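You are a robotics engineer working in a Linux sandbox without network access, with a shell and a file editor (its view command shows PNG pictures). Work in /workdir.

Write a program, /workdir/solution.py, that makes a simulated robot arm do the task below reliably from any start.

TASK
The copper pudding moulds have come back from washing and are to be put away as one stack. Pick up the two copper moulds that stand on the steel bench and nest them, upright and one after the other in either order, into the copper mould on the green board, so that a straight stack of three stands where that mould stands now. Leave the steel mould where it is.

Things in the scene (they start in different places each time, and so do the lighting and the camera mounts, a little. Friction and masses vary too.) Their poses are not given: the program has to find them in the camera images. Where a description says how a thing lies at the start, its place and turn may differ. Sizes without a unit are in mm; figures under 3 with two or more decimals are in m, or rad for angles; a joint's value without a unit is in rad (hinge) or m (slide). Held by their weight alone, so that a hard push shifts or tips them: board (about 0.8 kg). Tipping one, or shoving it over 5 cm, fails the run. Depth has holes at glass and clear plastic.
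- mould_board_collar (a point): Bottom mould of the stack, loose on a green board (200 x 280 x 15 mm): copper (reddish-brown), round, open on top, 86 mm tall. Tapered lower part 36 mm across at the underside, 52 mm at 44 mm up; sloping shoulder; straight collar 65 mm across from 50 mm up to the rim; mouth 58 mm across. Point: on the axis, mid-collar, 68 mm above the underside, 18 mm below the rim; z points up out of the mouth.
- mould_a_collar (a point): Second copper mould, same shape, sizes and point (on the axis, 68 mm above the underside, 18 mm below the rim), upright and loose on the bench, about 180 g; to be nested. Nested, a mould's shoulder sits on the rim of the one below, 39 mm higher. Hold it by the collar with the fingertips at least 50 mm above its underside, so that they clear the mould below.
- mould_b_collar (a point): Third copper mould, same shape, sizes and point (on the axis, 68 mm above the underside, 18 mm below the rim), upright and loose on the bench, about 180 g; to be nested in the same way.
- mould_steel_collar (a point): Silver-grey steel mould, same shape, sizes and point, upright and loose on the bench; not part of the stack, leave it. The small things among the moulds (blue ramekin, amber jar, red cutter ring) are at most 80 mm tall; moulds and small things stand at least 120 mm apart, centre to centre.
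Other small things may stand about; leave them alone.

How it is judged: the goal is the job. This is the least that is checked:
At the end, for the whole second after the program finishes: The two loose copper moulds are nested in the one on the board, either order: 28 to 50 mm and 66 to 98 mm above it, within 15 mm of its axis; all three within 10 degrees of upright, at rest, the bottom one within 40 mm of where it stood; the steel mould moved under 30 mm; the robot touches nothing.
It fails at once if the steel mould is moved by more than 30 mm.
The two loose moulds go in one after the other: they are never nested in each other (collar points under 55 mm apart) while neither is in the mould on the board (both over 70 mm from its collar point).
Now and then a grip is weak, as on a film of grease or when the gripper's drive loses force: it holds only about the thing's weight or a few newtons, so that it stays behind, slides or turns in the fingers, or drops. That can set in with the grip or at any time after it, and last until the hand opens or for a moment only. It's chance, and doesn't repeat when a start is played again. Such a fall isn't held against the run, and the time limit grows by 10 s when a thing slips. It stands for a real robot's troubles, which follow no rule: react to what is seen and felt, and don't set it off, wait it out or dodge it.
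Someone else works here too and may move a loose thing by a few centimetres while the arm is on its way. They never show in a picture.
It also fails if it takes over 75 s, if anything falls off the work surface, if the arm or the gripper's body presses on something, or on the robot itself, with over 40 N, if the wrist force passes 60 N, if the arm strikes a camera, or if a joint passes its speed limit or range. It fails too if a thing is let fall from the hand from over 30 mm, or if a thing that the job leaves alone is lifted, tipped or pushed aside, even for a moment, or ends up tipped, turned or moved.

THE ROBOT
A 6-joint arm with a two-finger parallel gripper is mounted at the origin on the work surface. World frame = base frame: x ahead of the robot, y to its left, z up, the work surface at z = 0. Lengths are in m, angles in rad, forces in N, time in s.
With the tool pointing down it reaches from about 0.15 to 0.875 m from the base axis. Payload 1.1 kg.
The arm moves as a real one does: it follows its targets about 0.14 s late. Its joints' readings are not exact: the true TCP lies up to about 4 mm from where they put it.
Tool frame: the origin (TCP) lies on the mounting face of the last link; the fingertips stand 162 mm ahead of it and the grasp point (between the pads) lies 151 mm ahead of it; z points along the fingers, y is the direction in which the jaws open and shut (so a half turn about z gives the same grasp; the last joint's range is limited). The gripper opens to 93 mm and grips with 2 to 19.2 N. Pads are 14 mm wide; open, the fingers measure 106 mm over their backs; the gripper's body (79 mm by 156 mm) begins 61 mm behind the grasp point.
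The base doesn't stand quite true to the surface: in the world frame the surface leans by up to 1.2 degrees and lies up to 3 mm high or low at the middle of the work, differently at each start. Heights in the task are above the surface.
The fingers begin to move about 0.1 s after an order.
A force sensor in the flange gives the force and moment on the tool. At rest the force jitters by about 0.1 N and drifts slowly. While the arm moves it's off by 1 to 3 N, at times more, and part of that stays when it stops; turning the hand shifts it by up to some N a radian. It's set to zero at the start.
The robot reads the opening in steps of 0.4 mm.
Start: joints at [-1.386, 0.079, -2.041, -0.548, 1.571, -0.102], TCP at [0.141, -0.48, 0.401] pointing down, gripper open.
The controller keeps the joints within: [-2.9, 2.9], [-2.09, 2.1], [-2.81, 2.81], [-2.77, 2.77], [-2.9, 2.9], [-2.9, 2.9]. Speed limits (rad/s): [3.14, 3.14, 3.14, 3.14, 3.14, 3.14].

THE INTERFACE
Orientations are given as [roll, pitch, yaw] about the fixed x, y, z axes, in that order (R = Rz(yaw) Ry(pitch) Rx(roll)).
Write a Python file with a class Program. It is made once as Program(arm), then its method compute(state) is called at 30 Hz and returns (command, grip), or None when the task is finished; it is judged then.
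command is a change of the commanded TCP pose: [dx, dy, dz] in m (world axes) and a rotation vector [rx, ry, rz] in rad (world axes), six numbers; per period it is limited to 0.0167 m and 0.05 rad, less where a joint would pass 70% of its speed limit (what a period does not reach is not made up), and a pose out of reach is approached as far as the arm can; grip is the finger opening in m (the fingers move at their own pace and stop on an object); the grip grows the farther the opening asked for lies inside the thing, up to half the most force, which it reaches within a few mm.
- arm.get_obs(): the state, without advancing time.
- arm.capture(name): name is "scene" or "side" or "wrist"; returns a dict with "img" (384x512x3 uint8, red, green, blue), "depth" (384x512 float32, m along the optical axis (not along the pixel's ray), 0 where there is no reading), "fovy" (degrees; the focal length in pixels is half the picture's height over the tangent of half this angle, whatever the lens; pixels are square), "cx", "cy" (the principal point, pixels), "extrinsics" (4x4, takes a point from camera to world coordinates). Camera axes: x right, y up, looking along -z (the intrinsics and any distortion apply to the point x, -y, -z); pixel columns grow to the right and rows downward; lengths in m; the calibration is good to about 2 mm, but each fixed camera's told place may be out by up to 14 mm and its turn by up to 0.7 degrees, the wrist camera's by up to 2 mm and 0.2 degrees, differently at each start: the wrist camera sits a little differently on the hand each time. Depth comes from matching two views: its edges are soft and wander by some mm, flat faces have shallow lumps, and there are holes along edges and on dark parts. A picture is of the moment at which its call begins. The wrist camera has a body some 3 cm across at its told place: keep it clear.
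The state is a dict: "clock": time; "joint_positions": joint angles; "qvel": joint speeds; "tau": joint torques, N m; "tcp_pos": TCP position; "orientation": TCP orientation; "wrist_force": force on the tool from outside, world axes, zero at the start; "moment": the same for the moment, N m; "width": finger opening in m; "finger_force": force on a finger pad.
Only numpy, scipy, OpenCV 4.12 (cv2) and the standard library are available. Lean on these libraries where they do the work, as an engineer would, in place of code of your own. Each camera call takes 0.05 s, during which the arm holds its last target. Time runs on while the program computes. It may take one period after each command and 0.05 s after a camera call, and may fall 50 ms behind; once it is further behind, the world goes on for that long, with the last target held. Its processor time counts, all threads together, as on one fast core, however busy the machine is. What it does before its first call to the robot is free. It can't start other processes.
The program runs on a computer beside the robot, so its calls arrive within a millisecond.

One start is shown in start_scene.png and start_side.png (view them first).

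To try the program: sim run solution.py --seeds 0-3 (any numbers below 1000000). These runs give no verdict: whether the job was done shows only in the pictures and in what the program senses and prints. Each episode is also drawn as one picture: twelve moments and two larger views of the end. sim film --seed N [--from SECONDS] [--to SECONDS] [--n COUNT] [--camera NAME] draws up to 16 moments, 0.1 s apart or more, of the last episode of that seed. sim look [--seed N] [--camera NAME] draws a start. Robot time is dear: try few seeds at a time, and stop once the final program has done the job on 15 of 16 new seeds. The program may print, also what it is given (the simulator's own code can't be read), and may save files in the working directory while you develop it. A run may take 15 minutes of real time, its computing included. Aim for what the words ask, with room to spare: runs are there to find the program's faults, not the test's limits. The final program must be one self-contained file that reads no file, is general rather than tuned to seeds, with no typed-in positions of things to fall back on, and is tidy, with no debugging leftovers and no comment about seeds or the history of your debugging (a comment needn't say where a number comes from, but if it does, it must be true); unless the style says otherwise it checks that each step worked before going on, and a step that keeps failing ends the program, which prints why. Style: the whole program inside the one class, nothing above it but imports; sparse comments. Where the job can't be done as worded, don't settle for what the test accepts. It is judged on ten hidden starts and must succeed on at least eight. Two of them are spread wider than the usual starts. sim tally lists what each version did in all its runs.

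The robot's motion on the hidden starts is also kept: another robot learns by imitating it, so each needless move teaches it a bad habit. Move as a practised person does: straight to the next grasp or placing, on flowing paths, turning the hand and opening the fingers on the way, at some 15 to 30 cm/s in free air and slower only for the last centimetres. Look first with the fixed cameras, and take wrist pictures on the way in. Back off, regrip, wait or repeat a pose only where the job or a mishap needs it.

View /workdir/start_scene.png

View /workdir/start_side.png

```bash
cd /workdir; ls -la; sim --help; sim run --help; sim look --help; sim film --help; nproc; python3 -c "import matplotlib; print(matplotlib.__version__)"
```

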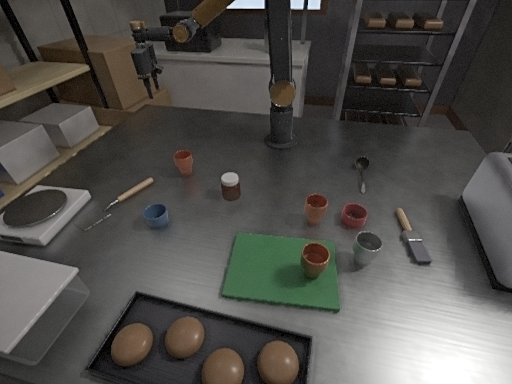

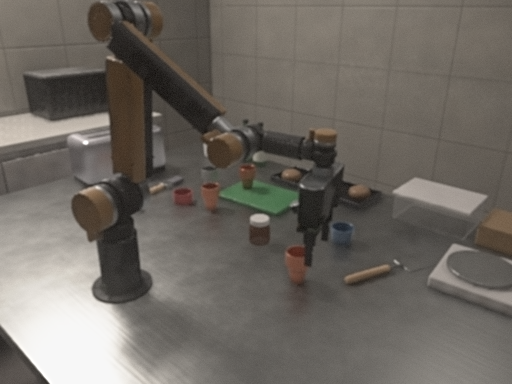

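```text
total 524
drwxr-xr-x  3 agent agent   4096 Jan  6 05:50 .
drwxr-xr-x 23 root  root    4096 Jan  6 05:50 ..
drwxr-xr-x  2 agent agent   4096 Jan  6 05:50 pics
-rw-r--r--  1 agent agent 271764 Jan  1  1970 start_scene.png
-rw-r--r--  1 agent agent 246036 Jan  1  1970 start_side.png
usage: sim [-h] {run,look,film,tally} ...

positional arguments:
  {run,look,film,tally}

options:
  -h, --help            show this help message and exit
usage: sim run [-h] [--seeds SEEDS] [--film] program

positional arguments:
  program

options:
  -h, --help     show this help message and exit
  --seeds SEEDS
  --film
usage: sim look [-h] [--seed SEED] [--camera CAMERA]

options:
  -h, --help       show this help message and exit
  --seed SEED
  --camera CAMERA
usage: sim film [-h] [--seed SEED] [--from START] [--to STOP] [--n N]
                [--camera CAMERA]

options:
  -h, --help       show this help message and exit
  --seed SEED
  --from START
  --to STOP
  --n N
  --camera CAMERA
4
Traceback (most recent call last):
  File "<string>", line 1, in <module>
    import matplotlib; print(matplotlib.__version__)
    ^^^^^^^^^^^^^^^^^
ModuleNotFoundError: No module named 'matplotlib'
```

```bash
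cd /workdir; mkdir -p data; cat > probe.py <<'E'
import numpy as np, pickle, os, glob
class Program:
    def __init__(s, arm): s.arm=arm
    def compute(s, st):
        d={n:s.arm.capture(n) for n in ("scene","side","wrist")}
        d['st']=st
        k=len(glob.glob('/workdir/data/p*.pkl'))
        pickle.dump(d,open('/workdir/data/p%d.pkl'%k,'wb'))
        print(k,st)
        for n in ("scene","side","wrist"):
            print(n,{k:v for k,v in d[n].items() if k not in('img','depth')})
        return None
E
sim run probe.py --seeds 0-5; ls data pics; python3 -c "import cv2,scipy;print(cv2.__version__,scipy.__version__)"
```

```text
seed 0: ran (1.45 s)
  peaks (forces smoothed over 0.04 s; joint_speed as a share of its limit): {'wrist_N': 0.05, 'joint_speed': 0.0}
  printed:
    0 {'clock': 0.0, 'joint_positions': array([-1.3863048 ,  0.07893238, -2.0416991 , -0.54761093,  1.57079855,
           -0.10231931]), 'qvel': array([ 0.00074568, -0.00485224, -0.00193273, -0.00233241, -0.0020389 ,
            0.00046684]), 'tau': array([-3.51942333e-02, -1.22458056e+01,  8.56835705e+00, -1.67770742e+00,
           -3.23000304e-04,  3.42429985e-03]), 'tcp_pos': array([ 0.14140562, -0.47929904,  0.40013077]), 'orientation': array([-3.14136326e+00,  2.21236986e-03, -1.28398524e+00]), 'wrist_force': array([0., 0., 0.]), 'moment': array([-6.35418095e-05, -8.94053560e-04,  5.40822296e-04]), 'finger_force': 0.0, 'width': 0.09321}
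    scene {'fovy': 71.58964260489438, 'cx': 257.6097481130744, 'cy': 196.85310469763397, 'extrinsics': array([[-0.2166821 , -0.65900674,  0.72024925,  1.05880133],
           [ 0.97595166, -0.16422543,  0.14334703,  0.10616857],
           [ 0.02381658,  0.73398919,  0.67874343,  0.63886824],
           [ 0.        ,  0.        ,  0.        ,  1.        ]])}
    side {'fovy': 47.47966034054827, 'cx': 256.886378945894, 'cy': 189.75826551962714, 'extrinsics': array([[ 0.65378597,  0.31356515, -0.68865144, -0.49265046],
           [-0.75618421,  0.2378247 , -0.60961042, -0.88706461],
           [-0.02737426,  0.91930208,  0.39259946,  0.67347092],
           [ 0.        ,  0.        ,  0.        ,  1.        ]])}
    wrist {'fovy': 71.3760498135199, 'cx': 256.1116288350465, 'cy': 191.5774092134034, 'extrinsics': array([[-9.58998364e-01,  2.69263687e-01,  8.84262624e-02,
             1.53976778e-01],
           [-2.83411218e-01, -9.11638900e-01, -2.97645087e-01,
            -5.60382722e-01],
           [ 4.67806788e-04, -3.10502147e-01,  9.50572563e-01,
             3.81240415e-01],
           [ 0.00000000e+00,  0.00000000e+00,  0.00000000e+00,
             1.00000000e+00]])}
seed 1: ran (1.45 s)
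  peaks (forces smoothed over 0.04 s; joint_speed as a share of its limit): {'wrist_N': 0.03, 'joint_speed': 0.0}
  printed:
    3 {'clock': 0.0, 'joint_positions': array([-1.38630842,  0.07891067, -2.04170086, -0.5476303 ,  1.57078663,
           -0.10229554]), 'qvel': array([-0.00038511, -0.00357021, -0.00117422, -0.00185922,  0.00153308,
            0.00146603]), 'tau': array([ 1.69529001e-01, -1.23757960e+01,  8.52799066e+00, -1.66963740e+00,
            2.05122147e-02,  8.14261954e-03]), 'tcp_pos': array([ 0.14140286, -0.47929656,  0.40014361]), 'orientation': array([-3.14137918e+00,  2.17446957e-03, -1.28401264e+00]), 'wrist_force': array([0., 0., 0.]), 'moment': array([0.01036259, 0.00690799, 0.00390474]), 'finger_force': 0.0, 'width': 0.09321}
    scene {'fovy': 71.58964260489438, 'cx': 257.6097481130744, 'cy': 196.85310469763397, 'extrinsics': array([[-0.25519492, -0.67639256,  0.6909187 ,  1.05651232],
           [ 0.96685442, -0.17241821,  0.18832018,  0.13704355],
           [-0.0082514 ,  0.71607616,  0.69797339,  0.6187953 ],
           [ 0.        ,  0.        ,  0.        ,  1.        ]])}
    side {'fovy': 47.47966034054827, 'cx': 256.886378945894, 'cy': 189.75826551962714, 'extrinsics': array([[ 0.66823507,  0.31302228, -0.6748918 , -0.46482846],
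           [-0.74374339,  0.25969779, -0.61595685, -0.88216218],
           [-0.01754031,  0.91355028,  0.40634742,  0.69423621],
           [ 0.        ,  0.        ,  0.        ,  1.        ]])}
    wrist {'fovy': 71.3760498135199, 'cx': 256.1116288350465, 'cy': 191.5774092134034, 'extrinsics': array([[-9.59001685e-01,  2.69250078e-01,  8.84316890e-02,
             1.53967220e-01],
           [-2.83399955e-01, -9.11649395e-01, -2.97623666e-01,
            -5.60386194e-01],
           [ 4.83500397e-04, -3.10483134e-01,  9.50578766e-01,
             3.81251218e-01],
           [ 0.00000000e+00,  0.00000000e+00,  0.00000000e+00,
             1.00000000e+00]])}
seed 2: ran (1.45 s)
  peaks (forces smoothed over 0.04 s; joint_speed as a share of its limit): {'wrist_N': 0.05, 'joint_speed': 0.0}
  printed:
    1 {'clock': 0.0, 'joint_positions': array([-1.38628009,  0.07894167, -2.04055241, -0.54761139,  1.57079426,
           -0.10228774]), 'qvel': array([-0.00050163, -0.00474109,  0.0015029 ,  0.00034748,  0.00080484,
           -0.00127596]), 'tau': array([-8.47804762e-02, -1.22442927e+01,  9.63570872e+00, -1.67991629e+00,
           -2.07212313e-03, -6.17883943e-03]), 'tcp_pos': array([ 0.14146677, -0.47956063,  0.40066067]), 'orientation': array([-3.14148378e+00,  1.08088524e-03, -1.28399229e+00]), 'wrist_force': array([0., 0., 0.]), 'moment': array([-0.00015908,  0.00150546,  0.00113526]), 'finger_force': 0.0, 'width': 0.09321}
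    scene {'fovy': 71.58964260489438, 'cx': 257.6097481130744, 'cy': 196.85310469763397, 'extrinsics': array([[-0.25540238, -0.66292597,  0.70377467,  1.026334  ],
           [ 0.96625699, -0.2001793 ,  0.16209773,  0.13730902],
           [ 0.03342232,  0.72142734,  0.69168312,  0.62493583],
           [ 0.        ,  0.        ,  0.        ,  1.        ]])}
    side {'fovy': 47.47966034054827, 'cx': 256.886378945894, 'cy': 189.75826551962714, 'extrinsics': array([[ 0.66939404,  0.26127927, -0.69544573, -0.4913621 ],
           [-0.74276096,  0.25397351, -0.61951886, -0.87648598],
           [ 0.01475735,  0.93125217,  0.3640764 ,  0.67035186],
           [ 0.        ,  0.        ,  0.        ,  1.        ]])}
    wrist {'fovy': 71.3760498135199, 'cx': 256.1116288350465, 'cy': 191.5774092134034, 'extrinsics': array([[-9.58997543e-01,  2.69333032e-01,  8.82237510e-02,
             1.54027105e-01],
           [-2.83413783e-01, -9.11988148e-01, -2.96570809e-01,
            -5.60669925e-01],
           [ 5.82700230e-04, -3.09414504e-01,  9.50927087e-01,
             3.81873358e-01],
           [ 0.00000000e+00,  0.00000000e+00,  0.00000000e+00,
             1.00000000e+00]])}
seed 3: ran (1.45 s)
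  peaks (forces smoothed over 0.04 s; joint_speed as a share of its limit): {'wrist_N': 0.02, 'joint_speed': 0.0}
  printed:
    2 {'clock': 0.0, 'joint_positions': array([-1.38628321,  0.07890065, -2.04055962, -0.54762006,  1.57082579,
           -0.10230002]), 'qvel': array([-0.00121971, -0.00318359,  0.00068115, -0.0002102 , -0.00063202,
           -0.00124005]), 'tau': array([-2.06462558e-01, -1.23988947e+01,  9.58329690e+00, -1.66382418e+00,
           -7.18860061e-03, -1.38749890e-03]), 'tcp_pos': array([ 0.14146502, -0.47955305,  0.40067899]), 'orientation': array([-3.14145675e+00,  1.03540783e-03, -1.28398314e+00]), 'wrist_force': array([0., 0., 0.]), 'moment': array([-0.00815789,  0.00127775,  0.00621897]), 'finger_force': 0.0, 'width': 0.09321}
    scene {'fovy': 71.58964260489438, 'cx': 257.6097481130744, 'cy': 196.85310469763397, 'extrinsics': array([[-0.27466896, -0.65985263,  0.69939365,  1.03569038],
           [ 0.96151929, -0.18384708,  0.20415903,  0.14394516],
           [-0.00613339,  0.72855663,  0.68495811,  0.63208891],
           [ 0.        ,  0.        ,  0.        ,  1.        ]])}
    side {'fovy': 47.47966034054827, 'cx': 256.886378945894, 'cy': 189.75826551962714, 'extrinsics': array([[ 0.67711257,  0.26444391, -0.68672264, -0.48881021],
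           [-0.73526822,  0.28115105, -0.61671285, -0.86515665],
           [ 0.02998684,  0.92250935,  0.38480811,  0.64980408],
           [ 0.        ,  0.        ,  0.        ,  1.        ]])}
    wrist {'fovy': 71.3760498135199, 'cx': 256.1116288350465, 'cy': 191.5774092134034, 'extrinsics': array([[-9.58995766e-01,  2.69342060e-01,  8.82155009e-02,
             1.54034499e-01],
           [-2.83419814e-01, -9.11987371e-01, -2.96567437e-01,
            -5.60666155e-01],
           [ 5.73338209e-04, -3.09408938e-01,  9.50928904e-01,
             3.81873069e-01],
           [ 0.00000000e+00,  0.00000000e+00,  0.00000000e+00,
             1.00000000e+00]])}
seed 4: ran (1.45 s)
  peaks (forces smoothed over 0.04 s; joint_speed as a share of its limit): {'wrist_N': 0.03, 'joint_speed': 0.0}
  printed:
    5 {'clock': 0.0, 'joint_positions': array([-1.38630449,  0.07889788, -2.04169303, -0.54761741,  1.57079182,
           -0.10230081]), 'qvel': array([-2.05460015e-04, -3.28143666e-03,  2.53529121e-04, -7.74948779e-04,
           -6.20308175e-04, -9.67320118e-05]), 'tau': array([ 1.33062506e-01, -1.24305874e+01,  8.50657981e+00, -1.66556022e+00,
            1.57819603e-03, -4.50468756e-03]), 'tcp_pos': array([ 0.14140481, -0.47929527,  0.40015171]), 'orientation': array([-3.14137480e+00,  2.16625178e-03, -1.28400344e+00]), 'wrist_force': array([0., 0., 0.]), 'moment': array([ 0.00144715, -0.00270664,  0.01266577]), 'finger_force': 0.0, 'width': 0.09321}
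    scene {'fovy': 71.58964260489438, 'cx': 257.6097481130744, 'cy': 196.85310469763397, 'extrinsics': array([[-0.2458928 , -0.59565382,  0.76467853,  1.07810699],
           [ 0.96917252, -0.16373146,  0.18411041,  0.13797912],
           [ 0.01553587,  0.78637684,  0.6175517 ,  0.62013969],
           [ 0.        ,  0.        ,  0.        ,  1.        ]])}
    side {'fovy': 47.47966034054827, 'cx': 256.886378945894, 'cy': 189.75826551962714, 'extrinsics': array([[ 0.64309632,  0.32850161, -0.69174693, -0.49196674],
           [-0.76527816,  0.24281918, -0.59614443, -0.87176904],
           [-0.02786499,  0.91275711,  0.40755123,  0.69337728],
           [ 0.        ,  0.        ,  0.        ,  1.        ]])}
    wrist {'fovy': 71.3760498135199, 'cx': 256.1116288350465, 'cy': 191.5774092134034, 'extrinsics': array([[-9.59001224e-01,  2.69252675e-01,  8.84287796e-02,
             1.53968605e-01],
           [-2.83401520e-01, -9.11649509e-01, -2.97621827e-01,
            -5.60386709e-01],
           [ 4.80580153e-04, -3.10480547e-01,  9.50579612e-01,
             3.81252635e-01],
           [ 0.00000000e+00,  0.00000000e+00,  0.00000000e+00,
             1.00000000e+00]])}
seed 5: ran (1.45 s)
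  peaks (forces smoothed over 0.04 s; joint_speed as a share of its limit): {'wrist_N': 0.04, 'joint_speed': 0.0}
  printed:
    4 {'clock': 0.0, 'joint_positions': array([-1.38628903,  0.07894706, -2.04055646, -0.5476251 ,  1.57080635,
           -0.10231232]), 'qvel': array([ 0.00034266, -0.00222018, -0.0006842 , -0.00189629,  0.00043009,
           -0.00067601]), 'tau': array([-6.41649816e-02, -1.22106763e+01,  9.64275566e+00, -1.67547110e+00,
           -1.01358166e-02,  3.95441656e-03]), 'tcp_pos': array([ 0.14146303, -0.47956225,  0.40065812]), 'orientation': array([-3.14147217e+00,  1.07541239e-03, -1.28397665e+00]), 'wrist_force': array([0., 0., 0.]), 'moment': array([-0.01218942, -0.00428715, -0.00103993]), 'finger_force': 0.0, 'width': 0.09321}
    scene {'fovy': 71.58964260489438, 'cx': 257.6097481130744, 'cy': 196.85310469763397, 'extrinsics': array([[-0.26206636, -0.63653871,  0.72535487,  1.07479834],
           [ 0.96496572, -0.18276621,  0.18824895,  0.12871184],
           [ 0.01274262,  0.7492763 ,  0.66213491,  0.62958845],
           [ 0.        ,  0.        ,  0.        ,  1.        ]])}
    side {'fovy': 47.47966034054827, 'cx': 256.886378945894, 'cy': 189.75826551962714, 'extrinsics': array([[ 0.67303364,  0.29934977, -0.67632495, -0.49037927],
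           [-0.73899358,  0.23479247, -0.63147524, -0.89602608],
           [-0.03023596,  0.92480388,  0.37924079,  0.68394327],
           [ 0.        ,  0.        ,  0.        ,  1.        ]])}
    wrist {'fovy': 71.3760498135199, 'cx': 256.1116288350465, 'cy': 191.5774092134034, 'extrinsics': array([[-9.58997918e-01,  2.69331025e-01,  8.82258035e-02,
             1.54027757e-01],
           [-2.83412510e-01, -9.11988743e-01, -2.96570197e-01,
            -5.60670493e-01],
           [ 5.85384241e-04, -3.09414498e-01,  9.50927087e-01,
             3.81872779e-01],
           [ 0.00000000e+00,  0.00000000e+00,  0.00000000e+00,
             1.00000000e+00]])}
6 run
data:
p0.pkl
p1.pkl
p2.pkl
p3.pkl
p4.pkl
p5.pkl

pics:
4.12.0 1.16.1
```

```bash
cd /workdir; cat > v.py <<'E'
import pickle,numpy as np,cv2
def cloud(c):
    d=c['depth'];h,w=d.shape;f=h/2/np.tan(np.radians(c['fovy'])/2)
    u,v=np.meshgrid(np.arange(w),np.arange(h))
    P=np.stack([(u-c['cx'])/f*d,-(v-c['cy'])/f*d,-d],-1)
    E=c['extrinsics'];return P@E[:3,:3].T+E[:3,3]
def hm(c,lo=-.02,hi=.12):
    z=cloud(c)[...,2]
    im=cv2.applyColorMap(np.clip((z-lo)/(hi-lo)*255,0,255).astype(np.uint8),cv2.COLORMAP_TURBO);im[c['depth']==0]=0
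    return im
if __name__=='__main__':
    D=[pickle.load(open(f'data/p{k}.pkl','rb')) for k in range(6)]
    for n in('scene','side'):
        ims=[d[n]['img'][...,::-1] for d in D]
        cv2.imwrite(f'pics/all_{n}.png',np.vstack([np.hstack(ims[:3]),np.hstack(ims[3:])]))
        ims=[hm(d[n]) for d in D]
        cv2.imwrite(f'pics/allh_{n}.png',np.vstack([np.hstack(ims[:3]),np.hstack(ims[3:])]))
    cv2.imwrite('pics/w.png',np.hstack([D[0]['wrist']['img'][...,::-1],hm(D[0]['wrist'],-.02,.3)]))
E
python3 v.py
```

View /workdir/pics/all_scene.png

View /workdir/pics/allh_scene.png

View /workdir/pics/all_side.png

View /workdir/pics/allh_side.png

View /workdir/pics/w.png

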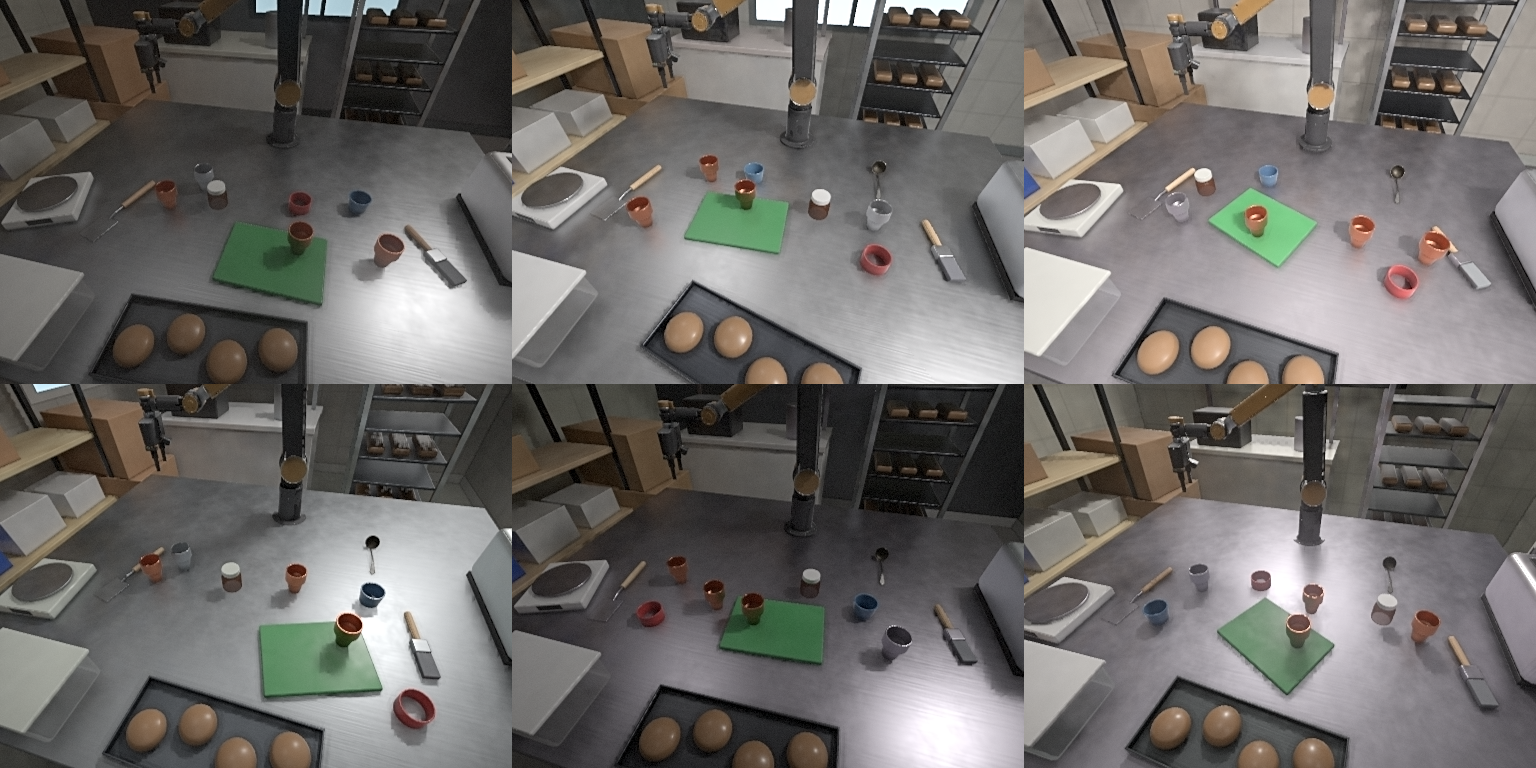

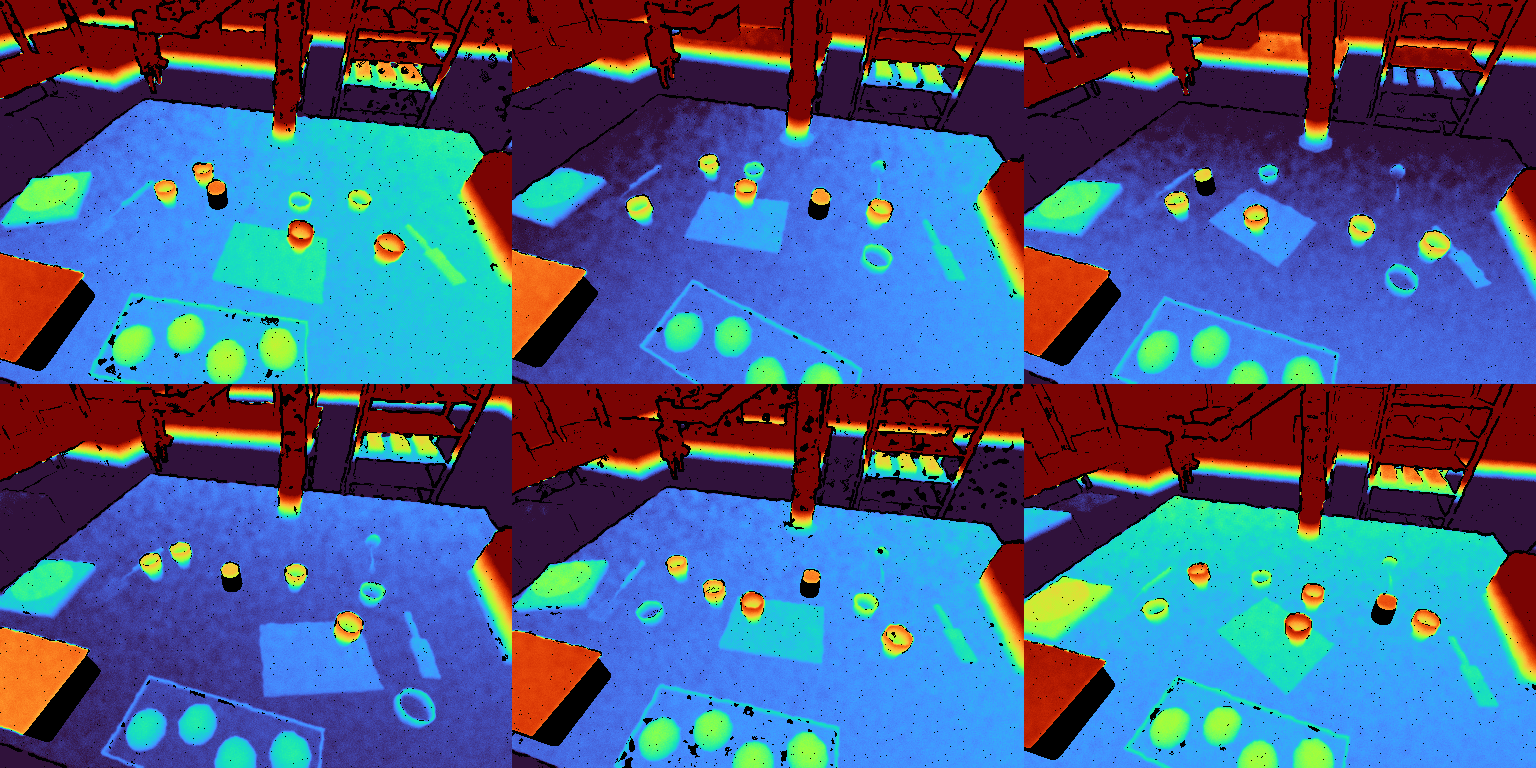

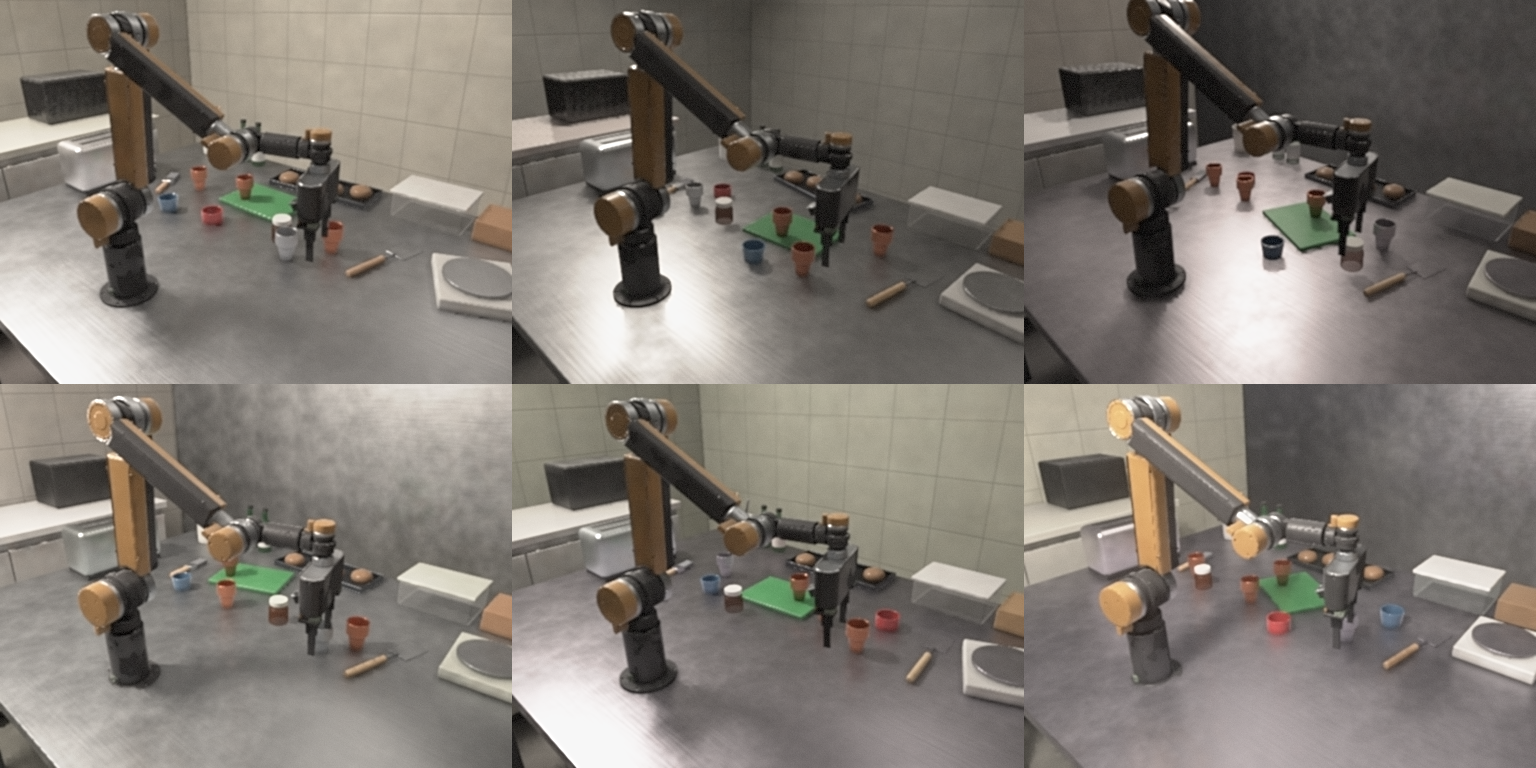

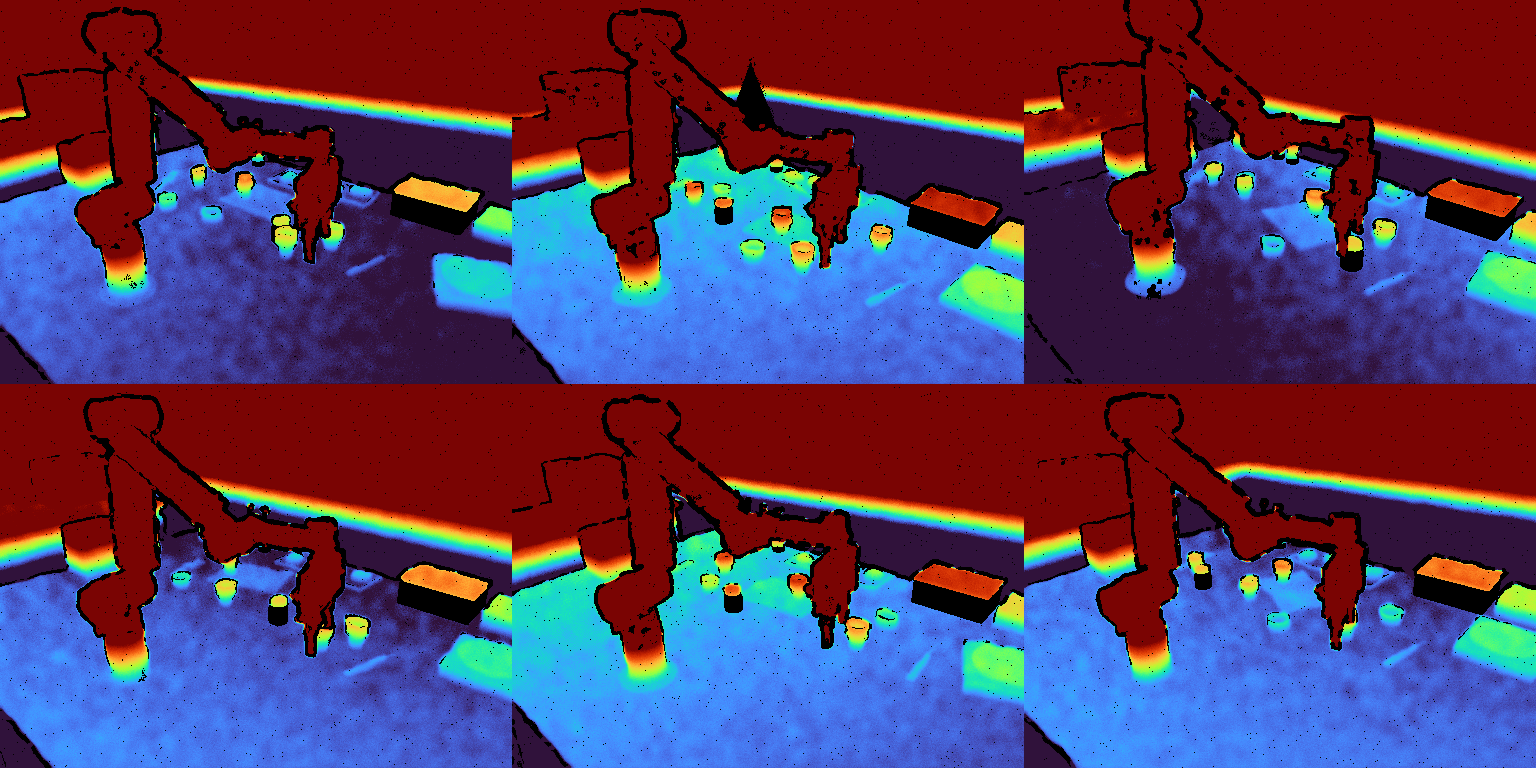

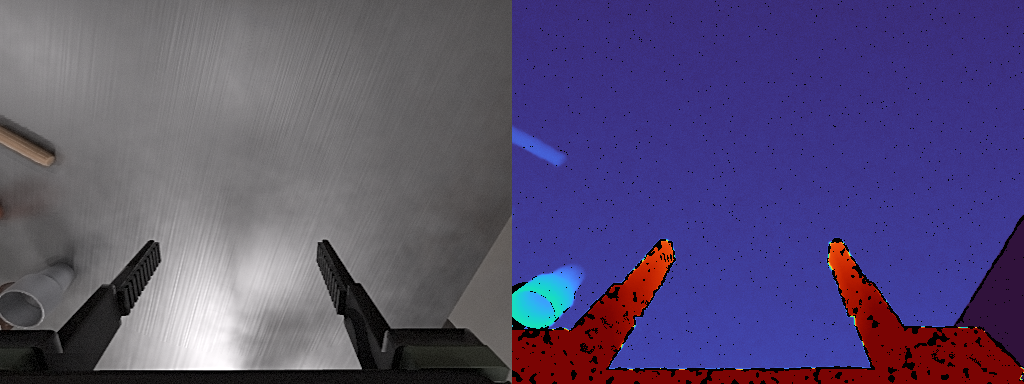

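```bash
cd /workdir; cat > a1.py <<'E'
import pickle,numpy as np,cv2
from v import cloud
from scipy import ndimage as ni
def plane(P):
    Q=P[(abs(P[:,2])<.04)&(P[:,0]>.15)&(P[:,0]<.8)&(abs(P[:,1])<.55)][::7]
    A=np.c_[Q[:,:2],np.ones(len(Q))];k=np.ones(len(Q),bool)
    for t in(.012,.007,.004,.003,.003):
        c=np.linalg.lstsq(A[k],Q[k,2],rcond=None)[0];k=abs(A@c-Q[:,2])<t
    return c,k.mean(),np.std((A@c-Q[:,2])[k])
crops=[]
for k in range(6):
    d=pickle.load(open(f'data/p{k}.pkl','rb'));c=d['scene']
    P=cloud(c);ok=c['depth']>0
    pl=plane(P[ok]);print(k,pl, plane(cloud(d['side'])[d['side']['depth']>0]))
    h=P[...,2]-P[...,:2]@pl[0][:2]-pl[0][2]
    hsv=cv2.cvtColor(c['img'],cv2.COLOR_RGB2HSV).astype(int)
    m=ok&(h>.03)&(h<.13)&(P[...,0]>.1)&(np.hypot(P[...,0],P[...,1])<.85)
    L,n=ni.label(m);row=[]
    for i in range(1,n+1):
        s=L==i
        if s.sum()<80:continue
        Q=P[s];H=(hsv[s][:,0]+90)%180-90
        print('  ',s.sum(),np.median(Q[:,:2],0).round(3),'top',np.percentile(h[s],97).round(3),'H',np.percentile(H,[10,50,90]),'S',np.percentile(hsv[s][:,1],[10,50,90]).round(),'V',np.percentile(hsv[s][:,2],[10,50,90]).round())
E
python3 a1.py
```

```text
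0 (array([-0.00684668,  0.01932577,  0.01500832]), np.float64(0.790242662939906), np.float64(0.0013264138066785137)) (array([-0.00869126,  0.01635419, -0.00784032]), np.float64(0.694212849435998), np.float64(0.001526568128537584))
   333 [ 0.393 -0.219] top 0.08 H [-75. -60.   0.] S [0. 5. 8.] V [48. 74. 90.]
   2409 [0.42  0.641] top 0.126 H [-60. -30.   0.] S [2. 2. 4.] V [ 78. 106. 123.]
   661 [ 0.532 -0.625] top 0.048 H [13. 18. 23.] S [ 9. 11. 32.] V [ 52. 115. 132.]
   412 [ 0.5   -0.304] top 0.081 H [6. 8. 9.] S [ 93. 123. 169.] V [55. 75. 88.]
   198 [ 0.463 -0.148] top 0.081 H [18. 20. 24.] S [ 7.  9. 16.] V [ 88. 141. 145.]
   212 [0.36  0.305] top 0.045 H [-75. -74. -73.] S [41. 66. 97.] V [47. 67. 90.]
   631 [0.588 0.131] top 0.097 H [ 7. 10. 46.] S [ 78. 113. 155.] V [44. 58. 89.]
   671 [0.571 0.36 ] top 0.082 H [4. 6. 8.] S [ 56.  79. 106.] V [ 68.  93. 132.]
   177 [0.835 0.114] top 0.042 H [14. 14. 15.] S [ 64.  90. 101.] V [ 82.  97. 106.]
1 (array([ 0.00069925,  0.02322115, -0.00389577]), np.float64(0.8159029963856826), np.float64(0.0013022458024392525)) (array([0.01234015, 0.01957795, 0.00493678]), np.float64(0.6837029893924783), np.float64(0.0015604713927679457))
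   317 [ 0.359 -0.239] top 0.081 H [ 6.  8. 10.] S [ 90. 122. 188.] V [ 88. 120. 134.]
   685 [ 0.44  -0.076] top 0.095 H [-76.   7.  43.] S [ 52. 114. 187.] V [ 71.  97. 149.]
   558 [ 0.532 -0.613] top 0.047 H [11. 15. 20.] S [ 4.  6. 30.] V [ 90. 175. 201.]
   2465 [0.421 0.643] top 0.127 H [-75.  -70.  -66.4] S [ 6.  8. 10.] V [106. 136. 159.]
   239 [0.426 0.154] top 0.082 H [10. 15. 20.] S [ 3.  5. 12.] V [177. 222. 229.]
   527 [ 0.601 -0.346] top 0.081 H [6. 8. 8.] S [ 84. 121. 187.] V [ 89. 132. 148.]
   512 [0.43  0.327] top 0.081 H [-60. -60. -45.] S [3. 5. 6.] V [ 83. 136. 156.]
   94 [0.539 0.34 ] top 0.037 H [-1.  0.  0.] S [ 69. 107. 141.] V [107. 131. 166.]
   151 [ 0.84  -0.071] top 0.042 H [14. 14. 14.] S [ 79.  97. 100.] V [150. 165. 174.]
   480 [0.834 0.029] top 0.043 H [14. 14. 14.] S [ 74.  93. 101.] V [143. 164. 178.]
2 (array([ 0.02138867,  0.00171181, -0.0198637 ]), np.float64(0.8301083120360229), np.float64(0.0013183514599199406)) (array([ 0.02361715, -0.00364347, -0.02226682]), np.float64(0.6611589481033279), np.float64(0.0015989583252372741))
   170 [ 0.295 -0.124] top 0.045 H [-74. -74. -72.] S [47. 72. 95.] V [139. 165. 180.]
   174 [ 0.423 -0.315] top 0.082 H [14. 20. 24.] S [ 9. 12. 20.] V [227. 242. 250.]
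   246 [ 0.545 -0.621] top 0.042 H [17. 22. 22.] S [11. 12. 13.] V [209. 231. 241.]
   1907 [0.408 0.633] top 0.126 H [-40. -36. -30.] S [7. 8. 9.] V [146. 170. 176.]
   441 [ 0.567 -0.327] top 0.082 H [-30. -26. -17.] S [ 7. 13. 15.] V [111. 154. 165.]
   535 [ 0.566 -0.072] top 0.096 H [ 7. 12. 35.] S [ 81. 116. 174.] V [123. 150. 187.]
   550 [0.503 0.221] top 0.082 H [6. 7. 8.] S [ 77. 118. 178.] V [135. 175. 200.]
   680 [0.518 0.41 ] top 0.083 H [6. 7. 8.] S [ 84. 124. 180.] V [131. 175. 205.]
   91 [0.593 0.343] top 0.037 H [-1.  0.  0.] S [ 80. 107. 130.] V [148. 194. 219.]
3 (array([-0.01520741,  0.00376709, -0.00056044]), np.float64(0.7642448370241354), np.float64(0.0013176518633862858)) (array([-0.02033836, -0.00055496, -0.00056164]), np.float64(0.7143913257762444), np.float64(0.001535968789386164))
   366 [ 0.433 -0.304] top 0.081 H [-82. -77. -60.] S [ 4. 14. 19.] V [ 58.  88. 108.]
   2124 [0.4  0.64] top 0.126 H [-90. -90. -85.] S [10. 12. 13.] V [115. 130. 137.]
   393 [ 0.512 -0.367] top 0.082 H [7. 8. 9.] S [ 95. 125. 206.] V [ 67.  97. 114.]
   186 [ 0.556 -0.61 ] top 0.037 H [35. 38. 41.] S [11. 13. 15.] V [149. 154. 168.]
   209 [ 0.489 -0.107] top 0.082 H [26. 39. 41.] S [ 9. 12. 19.] V [112. 184. 189.]
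   396 [0.444 0.092] top 0.081 H [ 7.  8. 10.] S [ 86. 126. 213.] V [ 66. 104. 129.]
   252 [0.431 0.324] top 0.046 H [-76. -75. -74.] S [ 25.  80. 156.] V [ 43.  71. 179.]
   702 [0.607 0.25 ] top 0.097 H [ 7.  8. 45.] S [ 69. 156. 231.] V [ 50.  73. 199.]
4 (array([-0.00541907,  0.01134777,  0.00687694]), np.float64(0.815196394075982), np.float64(0.0013240451066369244)) (array([0.00478678, 0.02322046, 0.00901079]), np.float64(0.6813725490196079), np.float64(0.001579818377000853))
   371 [ 0.471 -0.351] top 0.081 H [6. 7. 8.] S [ 82. 132. 222.] V [44. 72. 83.]
   2257 [0.415 0.633] top 0.126 H [-60.  -60.  -53.2] S [12. 14. 16.] V [ 64.  92. 109.]
   184 [ 0.527 -0.647] top 0.041 H [ 0. 10. 15.] S [4. 6. 7.] V [113. 123. 138.]
   182 [0.42  0.093] top 0.081 H [10. 20. 43.] S [ 5.  6. 19.] V [ 88. 151. 158.]
   407 [ 0.553 -0.182] top 0.081 H [ 6.  8. 14.] S [ 83. 136. 227.] V [41. 59. 82.]
   554 [ 0.587 -0.046] top 0.095 H [ 6. 14. 44.] S [ 88. 142. 226.] V [39. 48. 77.]
   270 [0.446 0.27 ] top 0.046 H [-74. -73. -71.] S [ 51.  85. 168.] V [42. 68. 94.]
   701 [0.587 0.34 ] top 0.081 H [-45. -43. -40.] S [12. 26. 36.] V [ 34.  77. 116.]
5 (array([-0.02056831, -0.00525636,  0.02487995]), np.float64(0.8032910438387137), np.float64(0.0013037037114676873)) (array([-0.01815102,  0.00104561,  0.00278511]), np.float64(0.662031288800596), np.float64(0.0015615985332208754))
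   368 [ 0.456 -0.298] top 0.081 H [-48. -45. -40.] S [13. 20. 22.] V [ 70. 107. 130.]
   2508 [0.438 0.632] top 0.127 H [-37. -37. -34.] S [13. 15. 16.] V [137. 147. 154.]
   423 [0.455 0.087] top 0.08 H [-1.  4.  8.] S [38. 61. 79.] V [106. 114. 177.]
   182 [ 0.58 -0.59] top 0.037 H [10. 15. 17.] S [ 7. 10. 10.] V [176. 183. 189.]
   262 [0.439 0.304] top 0.082 H [-3.6 10.  15. ] S [ 5.  7. 13.] V [125. 205. 211.]
   282 [ 0.606 -0.367] top 0.047 H [-73. -71. -69.] S [33. 64. 91.] V [ 61.  90. 121.]
   599 [0.486 0.406] top 0.082 H [5. 7. 8.] S [ 74. 115. 166.] V [ 84. 116. 132.]
   658 [0.596 0.069] top 0.097 H [ 3.  9. 42.] S [41. 70. 98.] V [ 78. 102. 193.]
   207 [ 0.841 -0.033] top 0.043 H [13. 13. 14.] S [53. 80. 97.] V [130. 151. 182.]
```

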